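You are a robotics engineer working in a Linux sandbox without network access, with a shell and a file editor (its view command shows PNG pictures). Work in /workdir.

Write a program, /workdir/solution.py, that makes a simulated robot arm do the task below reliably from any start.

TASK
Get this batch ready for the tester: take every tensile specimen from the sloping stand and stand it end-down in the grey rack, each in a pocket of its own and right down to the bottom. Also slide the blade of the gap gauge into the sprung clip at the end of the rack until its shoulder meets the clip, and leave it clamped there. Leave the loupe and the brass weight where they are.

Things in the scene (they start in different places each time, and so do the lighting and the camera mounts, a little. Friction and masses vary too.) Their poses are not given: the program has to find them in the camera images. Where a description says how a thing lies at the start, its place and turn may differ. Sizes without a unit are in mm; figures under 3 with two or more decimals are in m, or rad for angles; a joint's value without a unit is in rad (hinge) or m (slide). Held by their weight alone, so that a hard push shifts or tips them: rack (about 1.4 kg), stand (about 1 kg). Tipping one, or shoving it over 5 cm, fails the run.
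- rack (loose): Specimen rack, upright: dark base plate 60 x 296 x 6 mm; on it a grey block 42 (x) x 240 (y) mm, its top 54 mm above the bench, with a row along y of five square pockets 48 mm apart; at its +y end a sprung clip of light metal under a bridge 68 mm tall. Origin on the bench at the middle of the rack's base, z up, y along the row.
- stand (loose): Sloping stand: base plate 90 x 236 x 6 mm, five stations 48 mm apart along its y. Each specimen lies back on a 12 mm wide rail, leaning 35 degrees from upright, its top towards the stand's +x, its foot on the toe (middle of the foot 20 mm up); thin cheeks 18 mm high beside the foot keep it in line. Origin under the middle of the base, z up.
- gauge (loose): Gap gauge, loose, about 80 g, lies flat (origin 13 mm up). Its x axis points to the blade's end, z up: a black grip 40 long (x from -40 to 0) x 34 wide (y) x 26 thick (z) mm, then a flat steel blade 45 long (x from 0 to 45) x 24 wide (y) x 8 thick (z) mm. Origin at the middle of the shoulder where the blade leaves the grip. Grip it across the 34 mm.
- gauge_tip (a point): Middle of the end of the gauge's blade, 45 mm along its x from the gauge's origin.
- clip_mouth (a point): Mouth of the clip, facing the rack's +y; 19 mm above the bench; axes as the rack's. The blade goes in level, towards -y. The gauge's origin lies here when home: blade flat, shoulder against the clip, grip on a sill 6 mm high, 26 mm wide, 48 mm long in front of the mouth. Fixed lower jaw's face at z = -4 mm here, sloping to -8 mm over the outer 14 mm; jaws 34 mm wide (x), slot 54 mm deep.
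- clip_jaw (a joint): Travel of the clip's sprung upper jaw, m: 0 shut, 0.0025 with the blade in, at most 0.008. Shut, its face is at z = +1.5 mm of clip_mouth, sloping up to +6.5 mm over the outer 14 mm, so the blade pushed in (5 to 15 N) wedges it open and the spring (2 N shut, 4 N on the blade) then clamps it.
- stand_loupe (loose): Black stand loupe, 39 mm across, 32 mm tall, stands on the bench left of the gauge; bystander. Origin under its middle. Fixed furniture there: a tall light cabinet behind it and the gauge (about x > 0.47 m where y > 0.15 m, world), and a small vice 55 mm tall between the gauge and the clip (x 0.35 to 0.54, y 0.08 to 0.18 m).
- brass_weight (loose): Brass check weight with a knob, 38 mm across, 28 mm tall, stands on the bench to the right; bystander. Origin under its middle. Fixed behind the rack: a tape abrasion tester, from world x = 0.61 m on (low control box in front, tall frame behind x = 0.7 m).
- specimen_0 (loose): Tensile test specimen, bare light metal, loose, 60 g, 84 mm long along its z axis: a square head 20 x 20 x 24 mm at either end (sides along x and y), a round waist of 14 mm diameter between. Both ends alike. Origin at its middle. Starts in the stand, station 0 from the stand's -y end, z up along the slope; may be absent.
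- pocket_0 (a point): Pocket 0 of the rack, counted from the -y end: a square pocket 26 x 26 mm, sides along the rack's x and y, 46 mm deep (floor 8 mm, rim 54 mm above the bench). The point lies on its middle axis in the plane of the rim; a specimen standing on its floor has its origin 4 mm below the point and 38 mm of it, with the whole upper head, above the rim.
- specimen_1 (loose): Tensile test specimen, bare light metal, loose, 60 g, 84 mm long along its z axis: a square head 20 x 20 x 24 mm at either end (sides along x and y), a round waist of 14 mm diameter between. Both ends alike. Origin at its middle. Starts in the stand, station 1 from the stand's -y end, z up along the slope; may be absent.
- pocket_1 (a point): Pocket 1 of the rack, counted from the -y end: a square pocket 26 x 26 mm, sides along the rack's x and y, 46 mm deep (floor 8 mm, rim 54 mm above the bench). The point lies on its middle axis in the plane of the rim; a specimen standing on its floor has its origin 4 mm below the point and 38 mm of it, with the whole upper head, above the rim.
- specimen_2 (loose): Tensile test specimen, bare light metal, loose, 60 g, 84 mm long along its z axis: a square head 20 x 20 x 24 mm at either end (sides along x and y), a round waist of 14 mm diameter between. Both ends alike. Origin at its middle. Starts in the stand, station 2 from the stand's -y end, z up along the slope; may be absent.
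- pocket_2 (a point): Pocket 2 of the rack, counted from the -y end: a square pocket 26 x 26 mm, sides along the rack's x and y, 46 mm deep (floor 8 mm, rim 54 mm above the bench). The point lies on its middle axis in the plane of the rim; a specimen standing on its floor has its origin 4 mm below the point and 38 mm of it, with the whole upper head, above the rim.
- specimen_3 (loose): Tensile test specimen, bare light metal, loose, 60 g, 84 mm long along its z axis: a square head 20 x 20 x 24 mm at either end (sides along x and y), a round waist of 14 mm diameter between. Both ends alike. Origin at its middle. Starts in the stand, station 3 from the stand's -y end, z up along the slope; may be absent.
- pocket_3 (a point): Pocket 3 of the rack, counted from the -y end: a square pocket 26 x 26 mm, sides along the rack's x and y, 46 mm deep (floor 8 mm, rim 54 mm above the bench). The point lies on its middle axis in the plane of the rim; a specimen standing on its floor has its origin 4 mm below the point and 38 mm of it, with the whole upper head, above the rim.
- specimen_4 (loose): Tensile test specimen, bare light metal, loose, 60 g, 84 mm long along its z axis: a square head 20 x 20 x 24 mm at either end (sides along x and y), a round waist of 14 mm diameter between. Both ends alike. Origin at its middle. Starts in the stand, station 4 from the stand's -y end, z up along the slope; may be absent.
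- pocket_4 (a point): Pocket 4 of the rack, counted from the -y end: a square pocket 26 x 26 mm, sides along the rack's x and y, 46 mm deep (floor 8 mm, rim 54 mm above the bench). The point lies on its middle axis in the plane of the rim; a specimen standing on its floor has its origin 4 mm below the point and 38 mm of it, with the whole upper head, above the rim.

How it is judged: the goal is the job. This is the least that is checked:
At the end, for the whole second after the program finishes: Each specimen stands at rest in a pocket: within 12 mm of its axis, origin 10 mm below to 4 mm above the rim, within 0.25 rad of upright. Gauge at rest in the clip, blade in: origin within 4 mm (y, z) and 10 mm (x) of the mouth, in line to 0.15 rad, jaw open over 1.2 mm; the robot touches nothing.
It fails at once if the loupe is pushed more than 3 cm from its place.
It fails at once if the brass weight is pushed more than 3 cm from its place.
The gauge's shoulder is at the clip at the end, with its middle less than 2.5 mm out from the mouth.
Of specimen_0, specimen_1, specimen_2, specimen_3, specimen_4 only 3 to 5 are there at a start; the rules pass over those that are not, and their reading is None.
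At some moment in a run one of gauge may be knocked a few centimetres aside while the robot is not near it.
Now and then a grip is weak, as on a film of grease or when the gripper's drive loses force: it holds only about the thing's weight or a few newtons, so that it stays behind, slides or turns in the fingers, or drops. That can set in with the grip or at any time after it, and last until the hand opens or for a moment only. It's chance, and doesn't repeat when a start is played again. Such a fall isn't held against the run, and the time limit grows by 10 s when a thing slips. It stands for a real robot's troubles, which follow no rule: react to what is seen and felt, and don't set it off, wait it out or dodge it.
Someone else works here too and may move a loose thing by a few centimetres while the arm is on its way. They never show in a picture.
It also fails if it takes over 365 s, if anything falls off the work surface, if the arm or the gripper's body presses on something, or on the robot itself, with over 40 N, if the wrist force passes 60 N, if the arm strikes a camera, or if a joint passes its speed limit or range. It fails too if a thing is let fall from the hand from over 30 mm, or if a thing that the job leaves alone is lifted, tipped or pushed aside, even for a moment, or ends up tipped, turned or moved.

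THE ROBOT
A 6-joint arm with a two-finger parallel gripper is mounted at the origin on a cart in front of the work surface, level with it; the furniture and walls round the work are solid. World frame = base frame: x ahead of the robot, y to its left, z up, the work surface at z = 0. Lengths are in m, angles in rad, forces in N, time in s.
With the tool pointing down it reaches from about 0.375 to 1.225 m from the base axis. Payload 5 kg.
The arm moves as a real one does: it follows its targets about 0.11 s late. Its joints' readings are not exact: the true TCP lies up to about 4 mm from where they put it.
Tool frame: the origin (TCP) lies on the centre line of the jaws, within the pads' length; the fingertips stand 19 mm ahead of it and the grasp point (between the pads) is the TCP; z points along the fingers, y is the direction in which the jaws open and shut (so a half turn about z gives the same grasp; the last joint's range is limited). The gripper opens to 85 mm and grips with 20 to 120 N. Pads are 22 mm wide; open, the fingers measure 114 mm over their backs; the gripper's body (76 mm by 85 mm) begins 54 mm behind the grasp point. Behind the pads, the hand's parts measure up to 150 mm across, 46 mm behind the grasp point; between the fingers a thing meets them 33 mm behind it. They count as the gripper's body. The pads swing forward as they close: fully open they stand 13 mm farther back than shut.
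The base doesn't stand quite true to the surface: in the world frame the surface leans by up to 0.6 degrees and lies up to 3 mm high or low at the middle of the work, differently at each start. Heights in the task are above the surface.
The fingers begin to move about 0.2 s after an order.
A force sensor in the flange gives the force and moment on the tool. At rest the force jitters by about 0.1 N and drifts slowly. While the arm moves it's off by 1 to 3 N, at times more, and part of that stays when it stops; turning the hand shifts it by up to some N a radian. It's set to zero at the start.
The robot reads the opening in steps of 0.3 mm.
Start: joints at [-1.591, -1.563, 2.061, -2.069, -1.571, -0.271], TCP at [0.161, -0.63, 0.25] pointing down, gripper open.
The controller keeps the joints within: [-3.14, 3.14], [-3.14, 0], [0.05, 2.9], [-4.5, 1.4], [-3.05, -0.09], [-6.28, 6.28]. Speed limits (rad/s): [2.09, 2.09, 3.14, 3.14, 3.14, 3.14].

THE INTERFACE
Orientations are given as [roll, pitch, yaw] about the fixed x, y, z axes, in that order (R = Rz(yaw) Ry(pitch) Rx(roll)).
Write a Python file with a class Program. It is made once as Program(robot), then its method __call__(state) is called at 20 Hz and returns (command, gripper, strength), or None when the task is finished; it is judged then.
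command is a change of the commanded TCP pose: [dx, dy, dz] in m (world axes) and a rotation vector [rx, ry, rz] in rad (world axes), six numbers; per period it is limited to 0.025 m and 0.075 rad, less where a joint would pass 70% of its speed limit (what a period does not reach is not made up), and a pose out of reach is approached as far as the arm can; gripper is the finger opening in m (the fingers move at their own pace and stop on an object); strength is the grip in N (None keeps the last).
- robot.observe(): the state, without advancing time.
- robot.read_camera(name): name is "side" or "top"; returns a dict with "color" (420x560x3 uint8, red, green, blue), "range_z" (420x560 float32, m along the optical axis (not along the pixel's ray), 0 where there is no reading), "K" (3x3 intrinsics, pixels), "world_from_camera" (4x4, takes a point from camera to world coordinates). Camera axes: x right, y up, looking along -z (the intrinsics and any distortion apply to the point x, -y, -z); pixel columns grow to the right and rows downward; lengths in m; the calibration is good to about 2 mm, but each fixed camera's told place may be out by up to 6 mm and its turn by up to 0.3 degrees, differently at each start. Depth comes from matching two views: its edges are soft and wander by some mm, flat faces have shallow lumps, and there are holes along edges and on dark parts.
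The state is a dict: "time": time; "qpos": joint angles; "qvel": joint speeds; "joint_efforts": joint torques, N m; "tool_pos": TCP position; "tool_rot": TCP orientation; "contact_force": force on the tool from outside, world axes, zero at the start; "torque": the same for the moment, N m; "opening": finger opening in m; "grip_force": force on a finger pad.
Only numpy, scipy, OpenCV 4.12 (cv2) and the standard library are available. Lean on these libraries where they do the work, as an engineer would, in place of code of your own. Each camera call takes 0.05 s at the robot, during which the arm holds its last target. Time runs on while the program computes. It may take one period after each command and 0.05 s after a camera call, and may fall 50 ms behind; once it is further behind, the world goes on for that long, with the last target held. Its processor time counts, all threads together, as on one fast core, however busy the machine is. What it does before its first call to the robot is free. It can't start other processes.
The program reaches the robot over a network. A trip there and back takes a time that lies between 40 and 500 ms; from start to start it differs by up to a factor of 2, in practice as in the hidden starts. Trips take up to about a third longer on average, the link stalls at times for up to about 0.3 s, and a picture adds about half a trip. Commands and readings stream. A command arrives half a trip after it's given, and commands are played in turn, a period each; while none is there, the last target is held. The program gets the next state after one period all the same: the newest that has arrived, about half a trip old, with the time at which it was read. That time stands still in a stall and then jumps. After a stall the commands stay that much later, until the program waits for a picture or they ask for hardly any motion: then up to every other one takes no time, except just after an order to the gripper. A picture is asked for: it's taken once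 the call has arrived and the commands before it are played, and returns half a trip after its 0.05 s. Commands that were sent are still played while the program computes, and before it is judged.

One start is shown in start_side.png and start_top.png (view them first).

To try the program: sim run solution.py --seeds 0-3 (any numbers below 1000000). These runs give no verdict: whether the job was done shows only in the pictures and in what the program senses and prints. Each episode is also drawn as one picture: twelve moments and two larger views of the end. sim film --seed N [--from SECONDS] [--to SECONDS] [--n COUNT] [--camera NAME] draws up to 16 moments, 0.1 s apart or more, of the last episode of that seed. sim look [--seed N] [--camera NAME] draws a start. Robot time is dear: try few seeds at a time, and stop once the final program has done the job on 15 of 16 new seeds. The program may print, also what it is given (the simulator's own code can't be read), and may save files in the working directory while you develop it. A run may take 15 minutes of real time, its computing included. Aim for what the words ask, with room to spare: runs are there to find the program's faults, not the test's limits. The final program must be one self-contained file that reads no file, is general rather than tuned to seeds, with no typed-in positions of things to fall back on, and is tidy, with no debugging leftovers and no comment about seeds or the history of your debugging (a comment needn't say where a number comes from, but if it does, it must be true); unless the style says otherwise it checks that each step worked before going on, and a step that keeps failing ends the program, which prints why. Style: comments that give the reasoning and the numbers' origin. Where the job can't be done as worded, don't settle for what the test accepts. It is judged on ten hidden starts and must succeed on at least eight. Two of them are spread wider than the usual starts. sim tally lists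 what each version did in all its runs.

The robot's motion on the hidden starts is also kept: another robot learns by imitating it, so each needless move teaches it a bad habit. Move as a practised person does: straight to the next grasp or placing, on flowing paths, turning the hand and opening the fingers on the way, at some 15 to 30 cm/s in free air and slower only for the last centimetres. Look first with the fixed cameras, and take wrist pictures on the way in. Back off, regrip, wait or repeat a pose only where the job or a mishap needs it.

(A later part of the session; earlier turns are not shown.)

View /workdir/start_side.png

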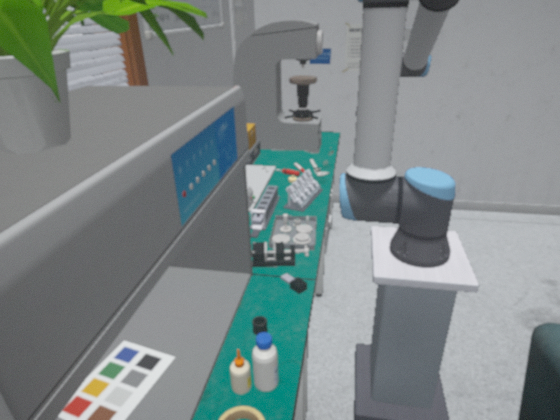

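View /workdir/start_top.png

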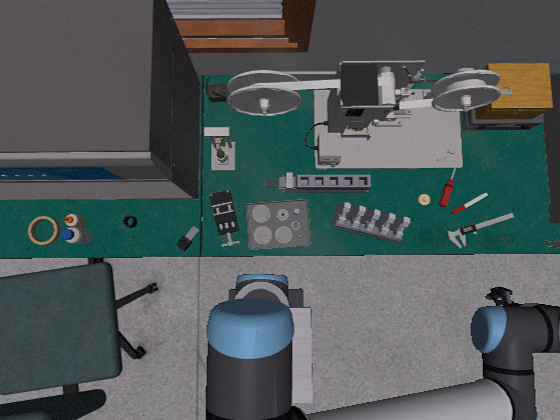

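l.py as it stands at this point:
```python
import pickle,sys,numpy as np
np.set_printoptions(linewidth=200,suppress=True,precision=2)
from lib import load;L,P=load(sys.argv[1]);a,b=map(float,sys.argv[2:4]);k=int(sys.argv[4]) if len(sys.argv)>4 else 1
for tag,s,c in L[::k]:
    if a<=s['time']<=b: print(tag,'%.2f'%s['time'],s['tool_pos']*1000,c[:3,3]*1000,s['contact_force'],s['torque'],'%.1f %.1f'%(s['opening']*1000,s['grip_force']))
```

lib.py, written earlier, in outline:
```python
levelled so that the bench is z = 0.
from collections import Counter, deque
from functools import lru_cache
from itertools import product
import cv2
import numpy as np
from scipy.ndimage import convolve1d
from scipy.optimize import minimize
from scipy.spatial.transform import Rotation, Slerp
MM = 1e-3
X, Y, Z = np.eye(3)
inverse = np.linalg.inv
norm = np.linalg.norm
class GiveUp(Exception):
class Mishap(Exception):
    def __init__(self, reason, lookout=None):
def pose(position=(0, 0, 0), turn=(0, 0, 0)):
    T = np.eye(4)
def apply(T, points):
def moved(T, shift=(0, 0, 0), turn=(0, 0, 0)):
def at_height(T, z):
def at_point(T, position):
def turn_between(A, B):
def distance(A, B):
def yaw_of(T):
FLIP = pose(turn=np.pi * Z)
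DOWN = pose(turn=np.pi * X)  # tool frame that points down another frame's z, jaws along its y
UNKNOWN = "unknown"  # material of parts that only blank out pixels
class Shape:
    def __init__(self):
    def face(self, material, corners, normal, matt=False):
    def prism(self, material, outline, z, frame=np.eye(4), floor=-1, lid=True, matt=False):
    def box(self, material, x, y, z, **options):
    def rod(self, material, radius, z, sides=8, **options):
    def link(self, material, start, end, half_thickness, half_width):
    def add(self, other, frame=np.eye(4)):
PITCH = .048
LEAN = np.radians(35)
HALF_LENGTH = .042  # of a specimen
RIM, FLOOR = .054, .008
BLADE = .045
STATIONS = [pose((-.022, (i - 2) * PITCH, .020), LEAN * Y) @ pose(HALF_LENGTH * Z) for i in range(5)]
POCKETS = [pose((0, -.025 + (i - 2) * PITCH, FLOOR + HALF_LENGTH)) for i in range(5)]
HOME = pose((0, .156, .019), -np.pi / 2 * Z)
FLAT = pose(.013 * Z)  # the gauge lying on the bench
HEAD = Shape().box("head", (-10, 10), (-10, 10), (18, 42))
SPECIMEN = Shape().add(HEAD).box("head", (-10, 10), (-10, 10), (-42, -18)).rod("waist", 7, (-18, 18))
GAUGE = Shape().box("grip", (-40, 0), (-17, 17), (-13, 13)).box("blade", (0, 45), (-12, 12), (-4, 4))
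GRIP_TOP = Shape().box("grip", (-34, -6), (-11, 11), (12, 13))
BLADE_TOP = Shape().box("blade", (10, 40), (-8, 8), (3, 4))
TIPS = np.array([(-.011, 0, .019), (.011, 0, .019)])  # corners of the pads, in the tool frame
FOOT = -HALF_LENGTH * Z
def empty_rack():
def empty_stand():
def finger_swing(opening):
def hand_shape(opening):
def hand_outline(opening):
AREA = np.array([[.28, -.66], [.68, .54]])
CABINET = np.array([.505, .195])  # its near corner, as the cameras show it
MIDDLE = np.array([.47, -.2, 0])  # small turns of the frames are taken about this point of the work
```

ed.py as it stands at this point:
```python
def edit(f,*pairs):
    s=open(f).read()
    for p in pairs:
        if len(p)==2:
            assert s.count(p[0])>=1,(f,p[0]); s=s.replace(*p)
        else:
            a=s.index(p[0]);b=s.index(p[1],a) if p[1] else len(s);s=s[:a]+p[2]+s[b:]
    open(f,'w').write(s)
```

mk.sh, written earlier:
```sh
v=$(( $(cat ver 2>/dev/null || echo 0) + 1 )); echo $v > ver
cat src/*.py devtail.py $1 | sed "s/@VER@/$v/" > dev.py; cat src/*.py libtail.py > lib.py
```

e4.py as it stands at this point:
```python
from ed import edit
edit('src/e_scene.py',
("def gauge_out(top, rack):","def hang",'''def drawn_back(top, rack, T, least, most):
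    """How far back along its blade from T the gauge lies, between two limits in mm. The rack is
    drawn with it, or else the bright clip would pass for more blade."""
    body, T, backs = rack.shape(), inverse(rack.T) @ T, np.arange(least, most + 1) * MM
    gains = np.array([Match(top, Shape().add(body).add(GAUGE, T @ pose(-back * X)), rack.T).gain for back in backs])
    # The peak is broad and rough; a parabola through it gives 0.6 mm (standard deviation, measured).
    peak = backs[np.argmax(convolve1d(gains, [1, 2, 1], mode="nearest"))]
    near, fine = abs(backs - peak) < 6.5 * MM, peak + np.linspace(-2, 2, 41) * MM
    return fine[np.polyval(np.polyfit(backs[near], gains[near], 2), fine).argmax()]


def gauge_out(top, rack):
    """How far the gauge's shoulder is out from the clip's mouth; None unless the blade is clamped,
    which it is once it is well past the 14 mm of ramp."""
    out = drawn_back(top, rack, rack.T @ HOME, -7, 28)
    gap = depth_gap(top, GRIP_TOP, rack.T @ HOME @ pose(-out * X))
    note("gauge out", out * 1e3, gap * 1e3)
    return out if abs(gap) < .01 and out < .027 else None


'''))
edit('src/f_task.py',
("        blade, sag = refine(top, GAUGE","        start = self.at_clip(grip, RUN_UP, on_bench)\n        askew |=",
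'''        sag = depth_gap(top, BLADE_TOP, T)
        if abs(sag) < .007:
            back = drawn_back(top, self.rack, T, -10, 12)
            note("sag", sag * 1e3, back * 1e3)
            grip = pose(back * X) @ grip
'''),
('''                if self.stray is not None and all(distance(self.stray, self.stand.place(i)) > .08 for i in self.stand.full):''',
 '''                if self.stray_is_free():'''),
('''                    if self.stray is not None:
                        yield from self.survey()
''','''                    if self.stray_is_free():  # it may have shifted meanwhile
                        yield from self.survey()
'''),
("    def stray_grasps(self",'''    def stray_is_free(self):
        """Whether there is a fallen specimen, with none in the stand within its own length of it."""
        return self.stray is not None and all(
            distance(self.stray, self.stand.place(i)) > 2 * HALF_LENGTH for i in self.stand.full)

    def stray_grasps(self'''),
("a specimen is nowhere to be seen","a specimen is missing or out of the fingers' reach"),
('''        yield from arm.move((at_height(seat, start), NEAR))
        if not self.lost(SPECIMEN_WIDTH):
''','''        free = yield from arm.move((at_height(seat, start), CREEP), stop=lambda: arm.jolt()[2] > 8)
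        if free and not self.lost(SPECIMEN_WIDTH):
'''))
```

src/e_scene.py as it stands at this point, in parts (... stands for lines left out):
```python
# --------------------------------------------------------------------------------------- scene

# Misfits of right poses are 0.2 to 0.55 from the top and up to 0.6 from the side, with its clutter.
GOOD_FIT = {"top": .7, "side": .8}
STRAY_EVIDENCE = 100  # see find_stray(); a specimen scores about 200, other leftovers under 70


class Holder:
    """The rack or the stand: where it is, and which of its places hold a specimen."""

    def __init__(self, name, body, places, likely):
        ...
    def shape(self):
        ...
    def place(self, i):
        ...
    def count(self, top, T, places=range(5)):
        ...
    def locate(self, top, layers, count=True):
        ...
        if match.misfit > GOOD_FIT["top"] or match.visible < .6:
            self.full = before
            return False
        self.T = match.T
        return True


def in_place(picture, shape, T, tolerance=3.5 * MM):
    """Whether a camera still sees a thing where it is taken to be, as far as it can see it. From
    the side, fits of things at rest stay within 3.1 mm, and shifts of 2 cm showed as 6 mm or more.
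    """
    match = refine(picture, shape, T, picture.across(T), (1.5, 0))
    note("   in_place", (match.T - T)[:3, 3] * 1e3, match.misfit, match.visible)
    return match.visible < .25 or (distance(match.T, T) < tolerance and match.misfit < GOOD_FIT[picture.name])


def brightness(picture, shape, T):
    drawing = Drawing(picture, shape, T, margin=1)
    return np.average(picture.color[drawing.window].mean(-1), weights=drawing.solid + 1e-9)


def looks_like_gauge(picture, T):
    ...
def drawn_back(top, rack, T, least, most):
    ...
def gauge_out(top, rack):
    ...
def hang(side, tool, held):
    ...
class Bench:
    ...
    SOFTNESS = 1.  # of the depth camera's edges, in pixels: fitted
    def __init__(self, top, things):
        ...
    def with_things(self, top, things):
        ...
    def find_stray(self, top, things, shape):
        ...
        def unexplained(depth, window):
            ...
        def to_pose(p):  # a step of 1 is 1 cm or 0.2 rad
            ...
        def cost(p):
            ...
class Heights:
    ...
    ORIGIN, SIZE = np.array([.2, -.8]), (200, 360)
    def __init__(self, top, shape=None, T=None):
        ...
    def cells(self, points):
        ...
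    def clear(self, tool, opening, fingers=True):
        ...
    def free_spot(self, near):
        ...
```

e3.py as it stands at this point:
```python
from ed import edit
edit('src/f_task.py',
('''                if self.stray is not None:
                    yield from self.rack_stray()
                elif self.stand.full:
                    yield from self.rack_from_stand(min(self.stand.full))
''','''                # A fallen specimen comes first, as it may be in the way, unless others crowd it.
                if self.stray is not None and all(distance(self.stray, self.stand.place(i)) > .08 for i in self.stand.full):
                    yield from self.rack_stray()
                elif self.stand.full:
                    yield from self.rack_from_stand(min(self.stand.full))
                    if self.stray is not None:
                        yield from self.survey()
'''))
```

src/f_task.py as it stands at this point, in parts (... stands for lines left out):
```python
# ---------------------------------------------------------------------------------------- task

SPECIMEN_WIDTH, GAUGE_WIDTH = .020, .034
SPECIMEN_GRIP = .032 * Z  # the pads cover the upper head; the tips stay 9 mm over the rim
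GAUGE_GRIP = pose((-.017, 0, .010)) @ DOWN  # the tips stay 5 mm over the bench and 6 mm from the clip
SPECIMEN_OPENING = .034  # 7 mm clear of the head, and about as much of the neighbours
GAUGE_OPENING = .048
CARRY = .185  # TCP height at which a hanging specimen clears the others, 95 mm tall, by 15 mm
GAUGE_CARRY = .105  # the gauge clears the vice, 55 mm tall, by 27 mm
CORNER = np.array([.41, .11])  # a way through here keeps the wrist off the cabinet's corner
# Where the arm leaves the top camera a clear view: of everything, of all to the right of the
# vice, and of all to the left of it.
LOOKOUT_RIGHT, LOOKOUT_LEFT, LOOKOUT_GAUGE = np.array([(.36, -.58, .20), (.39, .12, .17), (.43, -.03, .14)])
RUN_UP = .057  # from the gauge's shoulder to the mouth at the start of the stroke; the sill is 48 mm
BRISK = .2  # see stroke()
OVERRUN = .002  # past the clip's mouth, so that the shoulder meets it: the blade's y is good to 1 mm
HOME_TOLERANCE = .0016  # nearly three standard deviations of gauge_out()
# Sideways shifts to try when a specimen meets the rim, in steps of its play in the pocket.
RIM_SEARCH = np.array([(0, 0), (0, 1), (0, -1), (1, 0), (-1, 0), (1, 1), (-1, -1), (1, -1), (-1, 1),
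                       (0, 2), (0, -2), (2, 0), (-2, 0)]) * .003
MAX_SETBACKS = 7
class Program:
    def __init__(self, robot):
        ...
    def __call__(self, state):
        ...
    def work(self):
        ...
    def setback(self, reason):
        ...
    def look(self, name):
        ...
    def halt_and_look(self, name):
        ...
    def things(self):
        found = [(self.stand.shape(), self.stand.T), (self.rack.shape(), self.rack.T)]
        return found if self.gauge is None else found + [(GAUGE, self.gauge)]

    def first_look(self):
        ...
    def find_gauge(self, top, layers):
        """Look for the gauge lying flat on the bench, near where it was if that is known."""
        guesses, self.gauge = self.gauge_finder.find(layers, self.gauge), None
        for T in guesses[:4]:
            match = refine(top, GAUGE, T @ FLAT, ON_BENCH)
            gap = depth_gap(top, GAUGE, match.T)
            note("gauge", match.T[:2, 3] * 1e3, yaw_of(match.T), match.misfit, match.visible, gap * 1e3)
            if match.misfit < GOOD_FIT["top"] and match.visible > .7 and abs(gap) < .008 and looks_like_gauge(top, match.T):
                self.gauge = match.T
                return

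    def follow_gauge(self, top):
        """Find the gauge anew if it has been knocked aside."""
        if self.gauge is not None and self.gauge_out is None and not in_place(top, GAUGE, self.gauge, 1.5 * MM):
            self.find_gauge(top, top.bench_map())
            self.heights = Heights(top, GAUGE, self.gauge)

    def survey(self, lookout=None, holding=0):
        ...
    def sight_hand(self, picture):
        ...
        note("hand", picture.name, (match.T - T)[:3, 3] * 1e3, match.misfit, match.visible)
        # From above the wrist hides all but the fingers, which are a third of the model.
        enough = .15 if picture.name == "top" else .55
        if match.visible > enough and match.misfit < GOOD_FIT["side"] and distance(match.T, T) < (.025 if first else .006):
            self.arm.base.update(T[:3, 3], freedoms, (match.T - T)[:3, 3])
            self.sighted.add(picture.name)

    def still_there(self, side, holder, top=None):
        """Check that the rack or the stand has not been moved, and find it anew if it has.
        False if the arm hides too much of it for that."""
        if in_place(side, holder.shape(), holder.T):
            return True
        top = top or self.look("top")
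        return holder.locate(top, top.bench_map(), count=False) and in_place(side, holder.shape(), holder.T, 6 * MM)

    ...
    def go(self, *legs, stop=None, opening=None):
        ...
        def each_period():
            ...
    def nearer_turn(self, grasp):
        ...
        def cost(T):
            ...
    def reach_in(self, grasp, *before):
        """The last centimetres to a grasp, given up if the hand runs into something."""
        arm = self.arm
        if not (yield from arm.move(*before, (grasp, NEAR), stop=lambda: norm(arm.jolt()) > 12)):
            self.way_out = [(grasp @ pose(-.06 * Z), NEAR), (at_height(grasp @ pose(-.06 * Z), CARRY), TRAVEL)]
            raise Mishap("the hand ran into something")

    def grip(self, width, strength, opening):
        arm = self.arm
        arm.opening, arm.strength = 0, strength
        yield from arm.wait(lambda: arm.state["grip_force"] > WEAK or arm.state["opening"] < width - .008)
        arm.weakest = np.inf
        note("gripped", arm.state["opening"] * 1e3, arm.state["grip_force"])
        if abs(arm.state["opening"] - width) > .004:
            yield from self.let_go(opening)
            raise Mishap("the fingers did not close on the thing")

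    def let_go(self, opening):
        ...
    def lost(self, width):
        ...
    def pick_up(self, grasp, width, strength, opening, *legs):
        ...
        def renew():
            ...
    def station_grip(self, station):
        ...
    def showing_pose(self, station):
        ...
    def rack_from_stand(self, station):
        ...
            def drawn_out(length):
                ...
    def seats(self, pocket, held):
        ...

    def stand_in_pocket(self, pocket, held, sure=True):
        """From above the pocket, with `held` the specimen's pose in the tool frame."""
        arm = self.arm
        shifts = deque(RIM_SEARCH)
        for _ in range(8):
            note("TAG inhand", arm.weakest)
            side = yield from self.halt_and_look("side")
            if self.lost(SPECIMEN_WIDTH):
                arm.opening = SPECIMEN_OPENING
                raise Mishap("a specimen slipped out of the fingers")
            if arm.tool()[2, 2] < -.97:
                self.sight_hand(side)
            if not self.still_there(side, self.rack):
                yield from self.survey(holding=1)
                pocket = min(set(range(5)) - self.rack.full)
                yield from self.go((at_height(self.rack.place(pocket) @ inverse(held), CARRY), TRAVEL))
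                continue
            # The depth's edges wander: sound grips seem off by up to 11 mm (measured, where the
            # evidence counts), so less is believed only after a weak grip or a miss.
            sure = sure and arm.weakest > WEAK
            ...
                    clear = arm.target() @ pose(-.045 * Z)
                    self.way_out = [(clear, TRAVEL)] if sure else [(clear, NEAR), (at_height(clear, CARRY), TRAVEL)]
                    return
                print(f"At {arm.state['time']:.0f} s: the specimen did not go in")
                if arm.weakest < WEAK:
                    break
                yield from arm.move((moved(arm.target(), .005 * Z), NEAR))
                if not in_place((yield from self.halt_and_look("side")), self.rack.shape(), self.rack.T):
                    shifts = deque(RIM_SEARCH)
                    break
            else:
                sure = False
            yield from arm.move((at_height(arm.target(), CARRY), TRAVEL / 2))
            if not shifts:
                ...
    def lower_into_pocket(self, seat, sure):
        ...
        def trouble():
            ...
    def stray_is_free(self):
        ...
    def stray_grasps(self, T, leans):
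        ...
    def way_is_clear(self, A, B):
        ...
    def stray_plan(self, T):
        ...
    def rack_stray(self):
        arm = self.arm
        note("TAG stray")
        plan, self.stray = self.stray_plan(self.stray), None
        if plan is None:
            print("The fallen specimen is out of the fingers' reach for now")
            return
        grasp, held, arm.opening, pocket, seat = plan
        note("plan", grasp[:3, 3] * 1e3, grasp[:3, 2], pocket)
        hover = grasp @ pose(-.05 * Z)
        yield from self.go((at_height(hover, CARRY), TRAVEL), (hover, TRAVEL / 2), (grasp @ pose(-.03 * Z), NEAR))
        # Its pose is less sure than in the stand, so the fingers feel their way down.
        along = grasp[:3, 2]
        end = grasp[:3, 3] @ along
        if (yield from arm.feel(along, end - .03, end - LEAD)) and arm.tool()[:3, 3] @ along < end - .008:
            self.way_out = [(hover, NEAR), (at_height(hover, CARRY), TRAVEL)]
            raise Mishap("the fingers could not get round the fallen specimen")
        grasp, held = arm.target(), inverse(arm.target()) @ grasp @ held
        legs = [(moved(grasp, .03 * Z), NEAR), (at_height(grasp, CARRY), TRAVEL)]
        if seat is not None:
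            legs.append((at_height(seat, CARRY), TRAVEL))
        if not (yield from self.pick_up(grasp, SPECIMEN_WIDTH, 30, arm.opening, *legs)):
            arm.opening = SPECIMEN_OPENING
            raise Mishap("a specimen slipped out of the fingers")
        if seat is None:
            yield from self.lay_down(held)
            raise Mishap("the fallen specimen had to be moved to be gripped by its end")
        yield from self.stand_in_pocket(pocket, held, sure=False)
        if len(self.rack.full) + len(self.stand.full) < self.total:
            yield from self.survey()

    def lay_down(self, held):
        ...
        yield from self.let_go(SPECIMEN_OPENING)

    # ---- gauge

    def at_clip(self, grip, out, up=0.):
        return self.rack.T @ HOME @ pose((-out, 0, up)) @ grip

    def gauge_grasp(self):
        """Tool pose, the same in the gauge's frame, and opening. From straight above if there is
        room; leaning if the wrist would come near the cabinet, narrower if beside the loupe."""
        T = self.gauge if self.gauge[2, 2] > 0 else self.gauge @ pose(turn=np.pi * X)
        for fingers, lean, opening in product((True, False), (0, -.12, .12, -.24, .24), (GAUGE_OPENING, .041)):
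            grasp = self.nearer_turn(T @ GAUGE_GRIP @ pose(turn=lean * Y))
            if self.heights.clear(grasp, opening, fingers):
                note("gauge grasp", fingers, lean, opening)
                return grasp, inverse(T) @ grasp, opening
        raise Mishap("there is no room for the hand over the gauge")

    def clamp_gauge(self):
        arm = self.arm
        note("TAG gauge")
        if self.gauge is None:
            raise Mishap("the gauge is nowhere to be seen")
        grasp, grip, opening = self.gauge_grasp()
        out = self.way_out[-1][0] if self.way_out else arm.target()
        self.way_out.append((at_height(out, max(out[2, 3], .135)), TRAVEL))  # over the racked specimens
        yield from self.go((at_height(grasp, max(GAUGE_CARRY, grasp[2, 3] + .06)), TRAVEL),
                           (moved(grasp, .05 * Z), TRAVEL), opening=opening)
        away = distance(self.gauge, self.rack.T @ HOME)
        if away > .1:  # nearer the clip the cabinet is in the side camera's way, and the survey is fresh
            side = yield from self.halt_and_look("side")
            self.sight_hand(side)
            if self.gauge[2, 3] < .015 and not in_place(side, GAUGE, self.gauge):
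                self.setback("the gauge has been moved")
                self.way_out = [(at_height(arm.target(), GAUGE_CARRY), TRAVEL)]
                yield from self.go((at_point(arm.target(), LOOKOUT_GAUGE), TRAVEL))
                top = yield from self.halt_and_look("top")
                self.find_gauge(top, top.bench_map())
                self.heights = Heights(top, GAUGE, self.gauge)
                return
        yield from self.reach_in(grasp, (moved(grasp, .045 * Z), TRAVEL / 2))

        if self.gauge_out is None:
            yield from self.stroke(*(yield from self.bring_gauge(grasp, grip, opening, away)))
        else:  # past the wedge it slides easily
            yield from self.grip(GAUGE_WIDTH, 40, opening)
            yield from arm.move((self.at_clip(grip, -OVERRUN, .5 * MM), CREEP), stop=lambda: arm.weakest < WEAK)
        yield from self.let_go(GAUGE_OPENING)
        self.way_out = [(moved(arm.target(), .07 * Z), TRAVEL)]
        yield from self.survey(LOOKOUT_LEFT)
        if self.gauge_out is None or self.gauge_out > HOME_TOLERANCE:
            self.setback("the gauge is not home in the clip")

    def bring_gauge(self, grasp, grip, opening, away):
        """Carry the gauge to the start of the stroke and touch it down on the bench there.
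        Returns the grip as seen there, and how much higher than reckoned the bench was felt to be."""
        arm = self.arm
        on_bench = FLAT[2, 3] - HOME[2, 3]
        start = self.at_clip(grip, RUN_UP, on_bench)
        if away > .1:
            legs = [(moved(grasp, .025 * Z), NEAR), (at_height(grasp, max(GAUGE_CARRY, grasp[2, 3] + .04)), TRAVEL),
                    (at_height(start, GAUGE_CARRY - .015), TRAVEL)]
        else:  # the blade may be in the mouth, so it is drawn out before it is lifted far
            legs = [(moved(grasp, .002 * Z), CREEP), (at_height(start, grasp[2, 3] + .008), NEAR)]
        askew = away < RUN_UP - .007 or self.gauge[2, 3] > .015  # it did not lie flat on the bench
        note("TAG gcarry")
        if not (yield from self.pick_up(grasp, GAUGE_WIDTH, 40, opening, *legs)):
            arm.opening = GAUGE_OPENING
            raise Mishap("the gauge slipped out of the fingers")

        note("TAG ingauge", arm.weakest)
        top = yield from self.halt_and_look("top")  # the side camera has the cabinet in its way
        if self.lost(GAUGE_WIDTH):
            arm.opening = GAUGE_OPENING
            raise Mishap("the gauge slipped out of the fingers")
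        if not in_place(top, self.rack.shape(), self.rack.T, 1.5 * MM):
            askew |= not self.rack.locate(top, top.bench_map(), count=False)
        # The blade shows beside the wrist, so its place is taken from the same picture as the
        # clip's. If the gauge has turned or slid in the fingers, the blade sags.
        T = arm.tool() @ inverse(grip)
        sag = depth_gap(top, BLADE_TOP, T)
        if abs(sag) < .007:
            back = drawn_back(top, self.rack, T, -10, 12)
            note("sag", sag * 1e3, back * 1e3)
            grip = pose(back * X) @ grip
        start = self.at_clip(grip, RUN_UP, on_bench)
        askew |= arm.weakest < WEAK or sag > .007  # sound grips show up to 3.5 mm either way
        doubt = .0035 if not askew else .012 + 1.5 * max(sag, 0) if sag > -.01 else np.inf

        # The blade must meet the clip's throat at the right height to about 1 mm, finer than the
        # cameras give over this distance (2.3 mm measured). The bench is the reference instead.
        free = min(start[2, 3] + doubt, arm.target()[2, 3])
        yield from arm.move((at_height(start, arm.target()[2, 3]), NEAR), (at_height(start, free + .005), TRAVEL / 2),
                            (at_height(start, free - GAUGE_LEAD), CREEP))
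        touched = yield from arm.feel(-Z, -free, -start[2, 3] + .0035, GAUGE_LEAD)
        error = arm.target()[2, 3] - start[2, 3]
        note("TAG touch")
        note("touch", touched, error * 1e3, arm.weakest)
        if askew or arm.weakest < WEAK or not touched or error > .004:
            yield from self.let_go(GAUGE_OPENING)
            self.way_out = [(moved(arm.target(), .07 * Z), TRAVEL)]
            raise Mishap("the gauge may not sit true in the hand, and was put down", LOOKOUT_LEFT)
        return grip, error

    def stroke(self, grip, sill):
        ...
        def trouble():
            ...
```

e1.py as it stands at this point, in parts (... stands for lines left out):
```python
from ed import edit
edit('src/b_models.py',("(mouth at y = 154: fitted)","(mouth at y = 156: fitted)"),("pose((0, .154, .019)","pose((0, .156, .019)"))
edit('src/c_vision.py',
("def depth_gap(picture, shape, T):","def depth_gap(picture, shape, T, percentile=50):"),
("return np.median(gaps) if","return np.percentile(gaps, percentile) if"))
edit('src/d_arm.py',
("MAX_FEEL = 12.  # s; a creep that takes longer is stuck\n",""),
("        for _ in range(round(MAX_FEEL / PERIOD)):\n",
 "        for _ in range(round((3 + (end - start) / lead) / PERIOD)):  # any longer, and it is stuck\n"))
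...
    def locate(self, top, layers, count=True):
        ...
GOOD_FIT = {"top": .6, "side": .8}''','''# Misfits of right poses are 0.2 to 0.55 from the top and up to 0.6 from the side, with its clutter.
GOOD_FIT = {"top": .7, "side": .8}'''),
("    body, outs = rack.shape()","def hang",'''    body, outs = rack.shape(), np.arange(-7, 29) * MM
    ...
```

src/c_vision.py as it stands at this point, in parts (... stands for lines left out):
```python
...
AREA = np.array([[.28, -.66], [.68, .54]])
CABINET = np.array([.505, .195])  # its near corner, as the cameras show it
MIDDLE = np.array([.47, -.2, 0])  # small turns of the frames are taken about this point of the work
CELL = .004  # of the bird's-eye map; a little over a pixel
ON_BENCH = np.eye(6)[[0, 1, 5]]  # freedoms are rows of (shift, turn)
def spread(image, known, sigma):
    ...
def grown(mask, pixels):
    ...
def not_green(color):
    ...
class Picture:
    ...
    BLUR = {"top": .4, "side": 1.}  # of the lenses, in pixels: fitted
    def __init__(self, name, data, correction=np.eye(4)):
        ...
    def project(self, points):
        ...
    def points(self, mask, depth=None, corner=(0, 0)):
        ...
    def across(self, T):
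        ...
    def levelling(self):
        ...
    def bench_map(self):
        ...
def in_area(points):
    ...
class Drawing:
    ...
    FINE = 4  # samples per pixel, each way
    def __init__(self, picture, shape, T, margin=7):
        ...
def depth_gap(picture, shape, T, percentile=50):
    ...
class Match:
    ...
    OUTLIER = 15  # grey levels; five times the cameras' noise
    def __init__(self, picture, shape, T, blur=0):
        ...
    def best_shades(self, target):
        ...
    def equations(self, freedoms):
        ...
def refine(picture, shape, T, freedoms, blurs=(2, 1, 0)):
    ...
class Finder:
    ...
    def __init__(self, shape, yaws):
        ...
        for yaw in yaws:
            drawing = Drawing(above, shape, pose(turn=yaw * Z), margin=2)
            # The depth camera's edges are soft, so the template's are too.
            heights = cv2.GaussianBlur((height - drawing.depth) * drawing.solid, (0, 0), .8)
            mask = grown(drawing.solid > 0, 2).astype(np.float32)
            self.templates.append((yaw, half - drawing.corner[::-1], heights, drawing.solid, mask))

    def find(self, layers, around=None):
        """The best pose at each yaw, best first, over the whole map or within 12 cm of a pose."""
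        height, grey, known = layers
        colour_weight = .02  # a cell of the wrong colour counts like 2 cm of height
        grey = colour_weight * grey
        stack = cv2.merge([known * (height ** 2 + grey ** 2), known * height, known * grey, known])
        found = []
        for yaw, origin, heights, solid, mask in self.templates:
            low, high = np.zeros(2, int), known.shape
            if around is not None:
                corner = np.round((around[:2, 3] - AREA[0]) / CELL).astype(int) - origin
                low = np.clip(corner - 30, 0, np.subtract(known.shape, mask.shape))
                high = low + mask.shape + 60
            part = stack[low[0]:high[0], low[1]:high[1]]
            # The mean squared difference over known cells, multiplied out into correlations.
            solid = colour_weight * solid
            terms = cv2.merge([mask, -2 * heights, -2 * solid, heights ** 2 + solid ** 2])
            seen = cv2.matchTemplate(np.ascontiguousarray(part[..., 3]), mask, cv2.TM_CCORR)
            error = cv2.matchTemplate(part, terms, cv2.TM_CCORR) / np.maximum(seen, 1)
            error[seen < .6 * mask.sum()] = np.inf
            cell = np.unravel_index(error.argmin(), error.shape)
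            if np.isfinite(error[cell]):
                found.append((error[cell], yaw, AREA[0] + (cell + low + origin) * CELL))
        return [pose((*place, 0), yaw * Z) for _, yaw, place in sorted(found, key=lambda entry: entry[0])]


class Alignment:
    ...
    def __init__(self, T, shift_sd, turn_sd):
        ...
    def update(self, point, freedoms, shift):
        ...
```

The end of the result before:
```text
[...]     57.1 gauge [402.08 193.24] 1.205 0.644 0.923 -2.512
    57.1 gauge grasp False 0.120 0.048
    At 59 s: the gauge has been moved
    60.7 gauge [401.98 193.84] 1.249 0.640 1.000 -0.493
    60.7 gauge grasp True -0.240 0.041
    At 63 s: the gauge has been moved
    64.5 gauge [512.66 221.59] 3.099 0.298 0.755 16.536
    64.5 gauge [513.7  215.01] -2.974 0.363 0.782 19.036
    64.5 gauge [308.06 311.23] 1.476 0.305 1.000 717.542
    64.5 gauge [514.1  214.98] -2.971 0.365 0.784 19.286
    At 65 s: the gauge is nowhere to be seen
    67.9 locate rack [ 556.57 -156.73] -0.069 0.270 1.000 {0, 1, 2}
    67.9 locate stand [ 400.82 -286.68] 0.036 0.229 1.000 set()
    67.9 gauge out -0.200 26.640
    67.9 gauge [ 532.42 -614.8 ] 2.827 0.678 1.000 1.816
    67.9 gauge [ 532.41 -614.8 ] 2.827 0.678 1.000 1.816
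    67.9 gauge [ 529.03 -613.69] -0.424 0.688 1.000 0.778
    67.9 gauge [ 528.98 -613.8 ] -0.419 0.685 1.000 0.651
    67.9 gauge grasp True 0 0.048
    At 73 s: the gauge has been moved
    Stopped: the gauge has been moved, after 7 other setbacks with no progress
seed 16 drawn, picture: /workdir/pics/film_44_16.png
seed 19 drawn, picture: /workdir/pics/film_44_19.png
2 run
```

```bash
cd /workdir; export OMP_NUM_THREADS=1; tail -12 logs/r0436_11.txt; python3 l.py 0436_11 43.6 45 | cut -c1-140; sed -n '/^39.8 gauge out/,/^46/p' logs/r9228_11.txt; grep -h in_place logs/r9228_11.txt | tail -6; python3 - <<'E'
from lib import *
ims=[]
for f,t,n in (('0436_11',39,'top'),('0436_11',43,'side'),('9228_11',39.8,'top'),('9228_11',46.7,'top'),('9228_11',59,'side')):
    L,P=load(f)
    r=min((r for r in P if r[1]==n),key=lambda r:abs(r[4]['time']-t))
    p=pic(r);u,v=p.project(np.array([.42,.17,0.02]))[0].astype(int)
    ims.append(cv2.resize(np.clip(p.color[v-35:v+35,u-35:u+35,::-1]*1.5,0,255).astype(np.uint8),None,fx=8,fy=8,interpolation=cv2.INTER_CUBIC))
    if t==39.8:
        u,v=p.project(np.array([.53,-.6,0.02]))[0].astype(int)
        ims.append(cv2.resize(np.clip(p.color[v-35:v+35,u-35:u+35,::-1]*1.5,0,255).astype(np.uint8),None,fx=8,fy=8,interpolation=cv2.INTER_CUBIC))
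sheet(ims)
E
```

View /workdir/top.png

```text
39.0    gap stand 1 32.666
39.0    gap stand 2 26.723
39.0    gap stand 3 29.088
39.0    gap stand 4 29.059
39.0 locate stand [ 458.54 -398.73] 0.024 0.268 1.000 set()
39.0 gauge out 0.000 28.837
39.0 gauge [398.6  174.96] 0.771 0.292 1.000 0.356
39.0    gauge shades 37.115 154.301
39.0 TAG gauge
39.0 gauge grasp False 0 0.048
43.5 hand side [ 3.08  1.47 -1.71] 0.476 0.791
43.5    in_place [ 2.65 -0.39  1.02] 0.526 0.924
39.8 gauge out -0.400 25.895
39.8 gauge [ 532.16 -614.81] 2.823 0.677 1.000 2.015
39.8    gauge shades 60.198 73.621
39.8 gauge [ 529.16 -613.71] -0.423 0.685 1.000 0.580
39.8    gauge shades 71.852 62.273
39.8 gauge [ 532.14 -614.82] 2.824 0.674 1.000 2.034
39.8    gauge shades 60.181 73.639
39.8 gauge [ 529.11 -613.71] -0.423 0.686 1.000 0.580
39.8    gauge shades 71.853 62.265
39.8    stray 199 -316.770 [399.84 192.5   14.28] [ 73.25 102.45] 114
39.8    stray 199 -316.998 [399.82 192.35  14.56] [ 73.29 102.91] 122
39.8    stray 199 -315.031 [400.66 191.94  14.1 ] [ 69.49 103.68] 150
39.8    stray 34 5.384 [567.41 -13.28  24.68] [ 86.78 121.27] 104
39.8    stray 34 0.157 [569.68 -16.34  20.92] [ 70.45 114.85] 84
39.8    stray 34 4.635 [571.31 -35.6   12.48] [77.2  94.35] 173
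39.8    stray 19 -15.010 [667.05 141.16  93.32] [105.99  -0.07] 98
39.8    stray 19 -14.610 [667.   141.15  93.43] [286.3    0.84] 122
39.8    stray 19 -15.386 [667.77 141.02  90.88] [103.33   0.55] 91
39.8    stray colour [ 1.08 -1.43  0.  ] -0.021 0.650
39.8    gauge shades 41.888 97.689
39.8 TAG gauge
39.8 gauge grasp True 0 0.041
44.9 hand side [ 1.09  0.17 -0.  ] 0.507 0.724
44.9    in_place [5.25 0.64 0.28] 0.659 1.000
At 45 s: the gauge has been moved
46.7 gauge [401.67 193.01] 1.195 0.710 0.735 -2.493
30.6    in_place [ 0.36  0.09 -0.01] 0.208 0.877
44.9    in_place [5.25 0.64 0.28] 0.659 1.000
55.3    in_place [ 4.51 -0.13  1.23] 0.632 1.000
59.0    in_place [ 3.65 -1.46  2.93] 0.572 1.000
62.8    in_place [ 3.24 -1.92  3.5 ] 0.559 0.998
73.2    in_place [ 4.35 -0.79  2.14] 0.625 0.998
```

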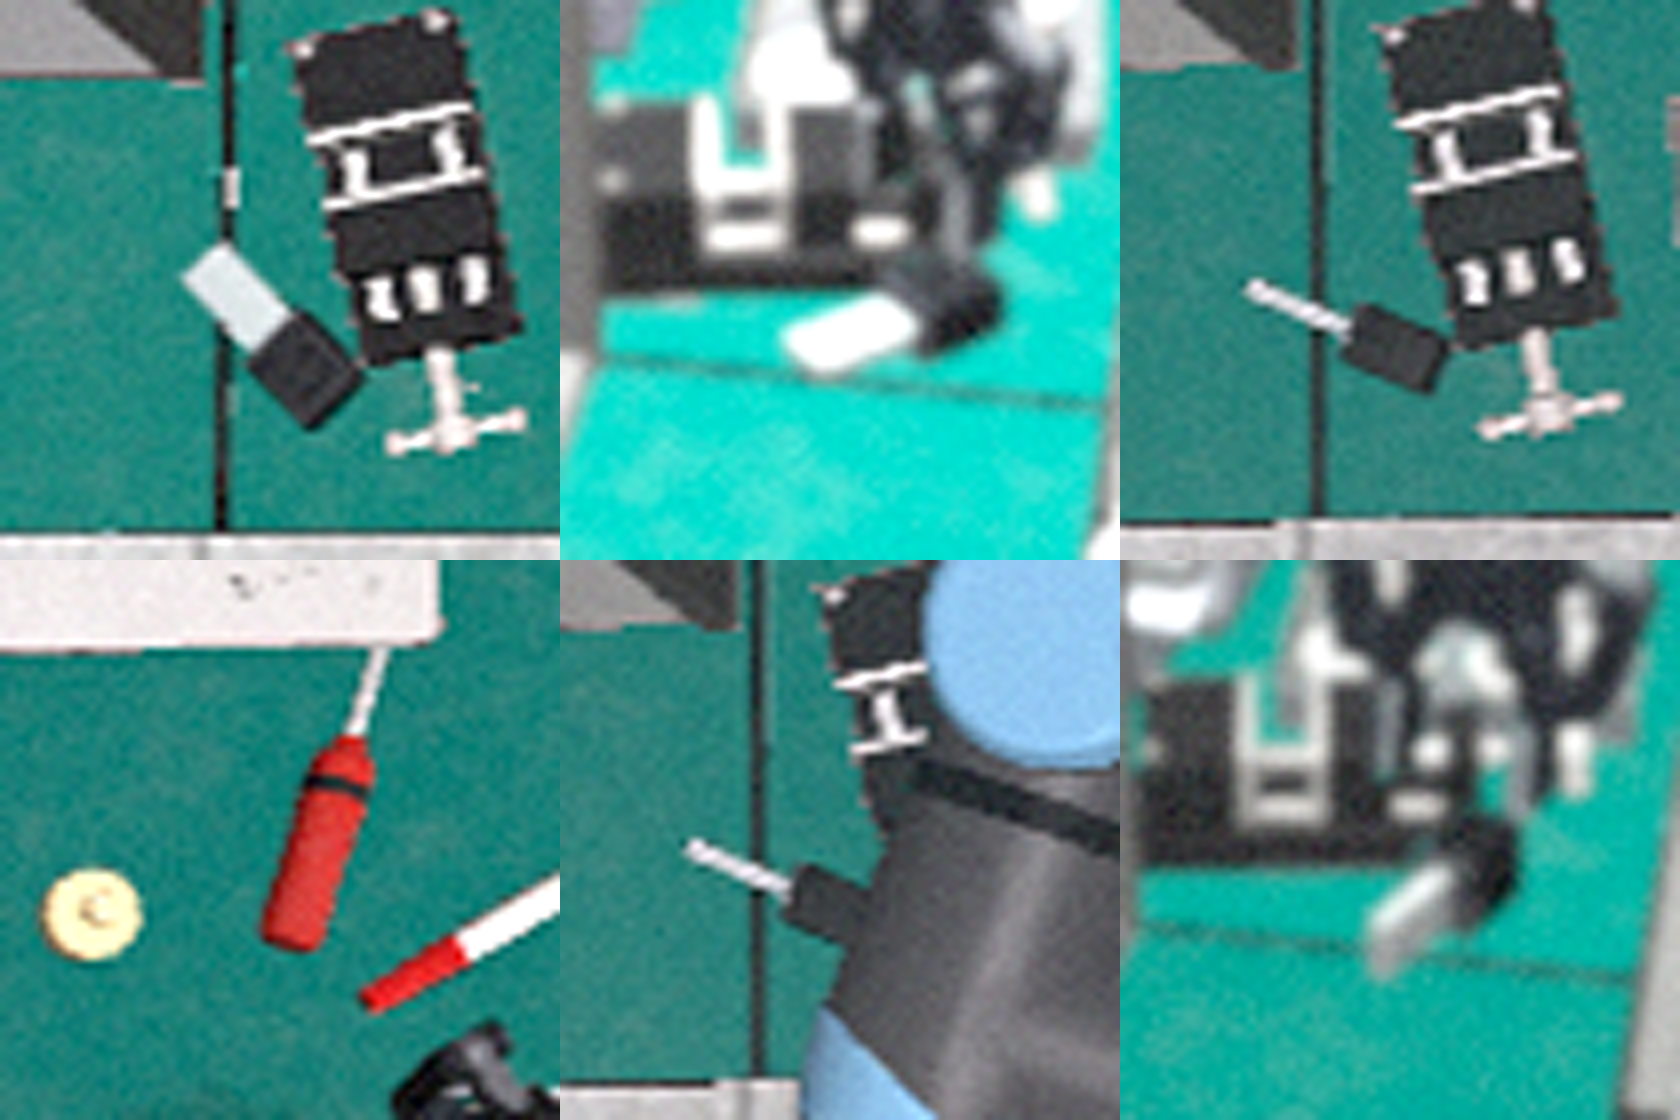

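```bash
cd /workdir; export OMP_NUM_THREADS=1; cat > e7.py <<'E'
from ed import edit
edit('src/e_scene.py',
("def in_place(","def brightness",'''def in_place(picture, shape, T, leeway=1.):
    """Whether a camera still sees a thing where it is taken to be, as far as it can see it."""
    match = refine(picture, shape, T, picture.across(T), (1.5, 0))
    note("   in_place", (match.T - T)[:3, 3] * 1e3, match.misfit, match.visible)
    return match.visible < .25 or max(distance(match.T, T) / UNMOVED[picture.name], match.misfit / GOOD_FIT[picture.name]) < leeway


'''),
("STRAY_EVIDENCE =",'''# Fits of things at rest stay within 0.6 mm from the top and 3.1 mm from the side, where shifts of
# 2 cm showed as 6 mm or more.
UNMOVED = {"top": 1.5 * MM, "side": 3.5 * MM}
STRAY_EVIDENCE ='''),
("other leftovers under 70","other leftovers up to 120"),("STRAY_EVIDENCE = 100","STRAY_EVIDENCE = 130"),("a specimen scores about 200","a fallen thing scores 150 to 400"),
)
edit('src/f_task.py',
("in_place(top, GAUGE, self.gauge, 1.5 * MM)","in_place(top, GAUGE, self.gauge)"),
("self.rack.T, 1.5 * MM)","self.rack.T)"),
("    def still_there(self",'''    def leeway(self):
        """Each setback since the last progress widens the side camera's limits for a thing that
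        has not been moved, so that a false alarm cannot come back for ever."""
        return 1 + .35 * self.setbacks[len(self.rack.full)]

    def still_there(self'''),
("        if in_place(side, holder.shape(), holder.T):","        if in_place(side, holder.shape(), holder.T, self.leeway()):"),
("        return holder.locate(top, top.bench_map(), count=False) and in_place(side, holder.shape(), holder.T, 6 * MM)",
 "        found = holder.locate(top, top.bench_map(), count=False)\n        return found and in_place(side, holder.shape(), holder.T, 1.7 * self.leeway())"),
("                yield from self.survey(holding=1)","                self.setback(\"the rack has been moved\")\n                yield from self.survey(holding=1)"),
('''                if not in_place((yield from self.halt_and_look("side")), self.rack.shape(), self.rack.T):''',
'''                side = yield from self.halt_and_look("side")
                if not in_place(side, self.rack.shape(), self.rack.T, self.leeway()):'''),
("not in_place(side, GAUGE, self.gauge)","not in_place(side, GAUGE, self.gauge, self.leeway())"),
("    def grip(self",'''    def feel_in(self, grasp, free):
        """Down to a grasp by feel, from `free` short of it. Returns the pose reached."""
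        arm = self.arm
        end = grasp[:3, 3] @ grasp[:3, 2]
        yield from self.go((grasp @ pose(-free * Z), NEAR))
        touched = yield from arm.feel(grasp[:3, 2], end - free, end - GAUGE_LEAD, GAUGE_LEAD)
        if touched and distance(arm.target(), grasp) > .008:  # any less, and the pads still have enough to hold
            self.back_out(grasp)
            raise Mishap("the fingers could not get round the thing")
        return arm.target()

    def back_out(self, grasp):
        clear = grasp @ pose(-.06 * Z)
        self.way_out = [(clear, NEAR), (at_height(clear, CARRY), TRAVEL)]

    def grip(self'''),
("            self.way_out = [(grasp @ pose(-.06 * Z), NEAR), (at_height(grasp @ pose(-.06 * Z), CARRY), TRAVEL)]\n","            self.back_out(grasp)\n"),
("        hover = grasp @ pose(-.05 * Z)\n        yield from self.go((at_height(hover, CARRY)","        legs = [(moved(grasp, .03 * Z)",'''        hover = grasp @ pose(-.05 * Z)
        self.way_out += [(at_height(hover, CARRY), TRAVEL), (hover, TRAVEL / 2)]
        reached = yield from self.feel_in(grasp, .03)  # its pose is less sure than in the stand
        grasp, held = reached, inverse(reached) @ grasp @ held
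'''),
("        self.way_out += [(at_height(hover, CARRY), TRAVEL), (hover, TRAVEL / 2)]\n","        yield from self.go((at_height(hover, CARRY), TRAVEL), (hover, TRAVEL / 2))\n"),
("SPECIMEN_WIDTH, GAUGE_WIDTH = .020, .034","SPECIMEN_WIDTH, GAUGE_WIDTH, BLADE_WIDTH = .020, .034, .024"),
("SPECIMEN_OPENING = .034","BLADE_GRIP = pose((.026, 0, .011)) @ DOWN\nSPECIMEN_OPENING = .034"),
("    def gauge_grasp(self):","    def clamp_gauge",'''    def gauge_grasp(self):
        """The tool's pose, the same in the gauge's frame, the width gripped, the opening, and how
        far short of the pose the fingers may meet something. From straight above if there is room;
        leaning if the wrist would come near the cabinet, narrower if beside the loupe, and by the
        blade, just to move it, if the grip lies against something."""
        T = self.gauge if self.gauge[2, 2] > 0 else self.gauge @ pose(turn=np.pi * X)
        holds = (GAUGE_GRIP, GAUGE_WIDTH), (BLADE_GRIP, BLADE_WIDTH)
        for short, (grip, width), lean, slack in product(np.arange(7) * .008, holds[:1 if self.gauge_out is not None else 2],
                                                         (0, -.12, .12, -.24, .24), (.014, .007)):
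            grasp = self.nearer_turn(T @ grip @ pose(turn=lean * Y))
            if all(self.heights.clear(grasp @ pose(-d * Z), width + slack, fingers)
                   for d, fingers in ((0, False), (short, True), (short + .015, True))):
                note("gauge grasp", short, width, lean, slack)
                return grasp, inverse(T) @ grasp, width, width + slack, short
        raise Mishap("there is no room for the hand over the gauge")

'''),
("        grasp, grip, opening = self.gauge_grasp()","        grasp, grip, width, opening, short = self.gauge_grasp()"),
("        yield from self.reach_in(grasp, (moved(grasp, .045 * Z), TRAVEL / 2))\n",
'''        if short or self.gauge[2, 3] > .015:  # hemmed in, or lying on something
            reached = yield from self.feel_in(grasp, short + .01)
            grasp, grip = reached, grip @ inverse(grasp) @ reached
        else:
            yield from self.reach_in(grasp, (grasp @ pose(-.045 * Z), TRAVEL / 2))
'''),
("(moved(grasp, .05 * Z), TRAVEL), opening=opening)","(grasp @ pose(-max(.05, short + .015) * Z), TRAVEL), opening=opening)"),
("self.bring_gauge(grasp, grip, opening, away)","self.bring_gauge(grasp, grip, width, opening, away)"),
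("def bring_gauge(self, grasp, grip, opening, away)","def bring_gauge(self, grasp, grip, width, opening, away)"),
("        askew = away < RUN_UP - .007 or self.gauge[2, 3] > .015  # it did not lie flat on the bench",
 "        # Held by its blade, or taken from where it did not lie flat, it has to be gripped afresh.\n        askew = width != GAUGE_WIDTH or away < RUN_UP - .007 or self.gauge[2, 3] > .015"),
("self.pick_up(grasp, GAUGE_WIDTH, 40","self.pick_up(grasp, width, 40"),
("        if self.lost(GAUGE_WIDTH):","        if self.lost(width):"),
("        guesses, self.gauge = self.gauge_finder.find(layers, self.gauge), None",
 "        around, reach = (GAUGE_SIDE, .38) if self.gauge is None else (self.gauge, .12)\n        guesses, self.gauge = self.gauge_finder.find(layers, around, reach), None"),
("RUN_UP = .057","GAUGE_SIDE = pose((.47, .15, 0))  # middle of the stretch of bench that the gauge travels over\nRUN_UP = .057"),
)
edit('src/c_vision.py',
('''    def find(self, layers, around=None):
        """The best pose at each yaw, best first, over the whole map or within 12 cm of a pose."""''',
'''    def find(self, layers, around=None, reach=.12):
        """The best pose at each yaw, best first, over the whole map or within reach of a pose."""'''),
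('''                low = np.clip(corner - 30, 0, np.subtract(known.shape, mask.shape))
                high = low + mask.shape + 60''','''                low = np.clip(corner - round(reach / CELL), 0, np.subtract(known.shape, mask.shape))
                high = low + mask.shape + 2 * round(reach / CELL)'''))
E
python3 e7.py; sed -i '/def station_grip/,/return inverse/d' drop.py; sh mk.sh drop.py; sim run dev.py --seeds 16 2>&1 | cut -c1-200
```

```text
seed 16: ran (136.62 s, 8.71 s of it while the program computed)
  peaks (forces smoothed over 0.04 s; joint_speed as a share of its limit): {'wrist_N': 5.57, 'joint_speed': 0.38}; upsets: ['rack was moved 20 mm at 3.3 s']
  printed:
    /workdir/logs/r0436_12.pkl
    0.3 locate stand [ 458.17 -398.68] 0.027 0.298 1.000 {1, 2, 4}
    0.3 locate rack [ 559.43 -231.6 ] 0.076 0.321 1.000 set()
    0.3 gauge [388.1  361.59] -0.051 0.248 1.000 0.856
    4.2 locate rack [ 574.93 -220.44] 0.063 0.348 1.000 set()
    27.8 gauge grasp 0.000 0.034 0 0.014
    At 35 s: the gauge slipped out of the fingers
    38.7 locate rack [ 574.77 -220.28] 0.062 0.351 1.000 {0, 1, 2}
    38.7 locate stand [ 458.61 -398.78] 0.024 0.265 1.000 set()
    38.7 gauge out 0.000 27.868
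    38.7 gauge [475.58   1.99] 1.348 0.680 1.000 9.249
    38.7 gauge [475.5   2.2] 1.341 0.669 1.000 9.199
    38.7 gauge [373.94 484.37] 1.317 0.458 1.000 14.211
    38.7 gauge [370.01 480.77] 1.506 0.420 1.000 13.332
    38.7 gauge grasp 0.000 0.034 0 0.014
    At 49 s: the fingers did not close on the thing
    53.0 locate rack [ 574.77 -220.34] 0.062 0.343 1.000 {0, 1, 2}
    53.0 locate stand [ 458.54 -398.76] 0.024 0.271 1.000 set()
    53.0 gauge out -0.100 27.127
    53.0 gauge [475.45   2.08] 1.363 0.709 1.000 10.167
    53.0 gauge [475.33   2.08] 1.359 0.701 1.000 10.147
    53.0 gauge [388.26 452.14] -0.584 0.424 1.000 12.974
    53.0 gauge [361.07 441.03] -1.893 0.463 1.000 14.055
    53.0 gauge grasp 0.000 0.034 -0.240 0.007
    At 63 s: the fingers did not close on the thing
    67.4 locate rack [ 574.76 -220.29] 0.062 0.350 1.000 {0, 1, 2}
    67.4 locate stand [ 458.55 -398.76] 0.024 0.264 1.000 set()
    67.4 gauge out 0.100 28.422
    67.4 gauge [475.19   1.99] 1.336 0.682 1.000 8.954
    67.4 gauge [474.9   2. ] 1.325 0.669 1.000 9.034
    67.4 gauge [475.03   7.46] -1.520 0.717 1.000 10.830
    67.4 gauge [373.78 484.8 ] 1.315 0.456 1.000 15.038
    67.4 gauge grasp 0.000 0.034 -0.120 0.007
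    At 77 s: the fingers did not close on the thing
    81.8 locate rack [ 574.81 -220.28] 0.062 0.351 1.000 {0, 1, 2}
    81.8 locate stand [ 458.55 -398.78] 0.025 0.267 1.000 set()
    81.8 gauge out 0.100 27.161
    81.8 gauge [474.53   2.68] 1.315 0.660 1.000 9.667
    81.8 gauge [473.59   5.73] 1.263 0.618 1.000 9.618
    81.8 gauge [472.09  12.43] 1.468 0.677 1.000 10.031
    81.8 gauge [475.79  10.07] 1.131 0.621 1.000 9.604
    81.8 gauge grasp 0.000 0.034 -0.120 0.007
    At 92 s: the fingers did not close on the thing
    96.1 locate rack [ 574.79 -220.27] 0.062 0.353 1.000 {0, 1, 2}
    96.1 locate stand [ 458.55 -398.73] 0.024 0.268 1.000 set()
    96.1 gauge out -0.100 29.469
    96.1 gauge [475.47   2.25] 1.347 0.690 1.000 10.470
    96.1 gauge [475.38   2.4 ] 1.343 0.677 1.000 10.418
    96.1 gauge [475.23   7.66] -1.459 0.776 1.000 11.152
    96.1 gauge [474.86   7.42] -1.516 0.725 1.000 11.606
    96.1 gauge grasp 0.000 0.034 -0.120 0.007
    At 106 s: the fingers did not close on the thing
    110.7 locate rack [ 574.77 -220.28] 0.062 0.354 1.000 {0, 1, 2}
    110.7 locate stand [ 458.55 -398.7 ] 0.024 0.270 1.000 set()
    110.7 gauge out -0.100 26.710
    110.7 gauge [475.12   2.2 ] 1.342 0.687 1.000 10.827
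    110.7 gauge [474.66   2.39] 1.322 0.670 1.000 10.938
    110.7 gauge [383.79 472.26] 0.507 0.454 1.000 12.149
    110.7 gauge [373.85 485.23] 1.315 0.469 1.000 14.889
    110.7 gauge grasp 0.000 0.034 -0.120 0.014
    At 121 s: the fingers did not close on the thing
    125.1 locate rack [ 574.78 -220.27] 0.062 0.350 1.000 {0, 1, 2}
    125.1 locate stand [ 458.56 -398.78] 0.024 0.267 1.000 set()
    125.1 gauge out 0.000 27.042
    125.1 gauge [475.31   1.87] 1.348 0.703 1.000 9.856
    125.1 gauge [384.09 472.22] 0.511 0.452 1.000 10.765
    125.1 gauge [475.2    1.86] 1.341 0.691 1.000 9.749
    125.1 gauge [374.73 484.84] 1.274 0.446 1.000 14.485
    125.1 gauge grasp 0.000 0.034 -0.120 0.014
    At 135 s: the fingers did not close on the thing
    Stopped: the fingers did not close on the thing, after 7 other setbacks with no progress
seed 16 drawn, picture: /workdir/pics/film_45_16.png
1 run
```

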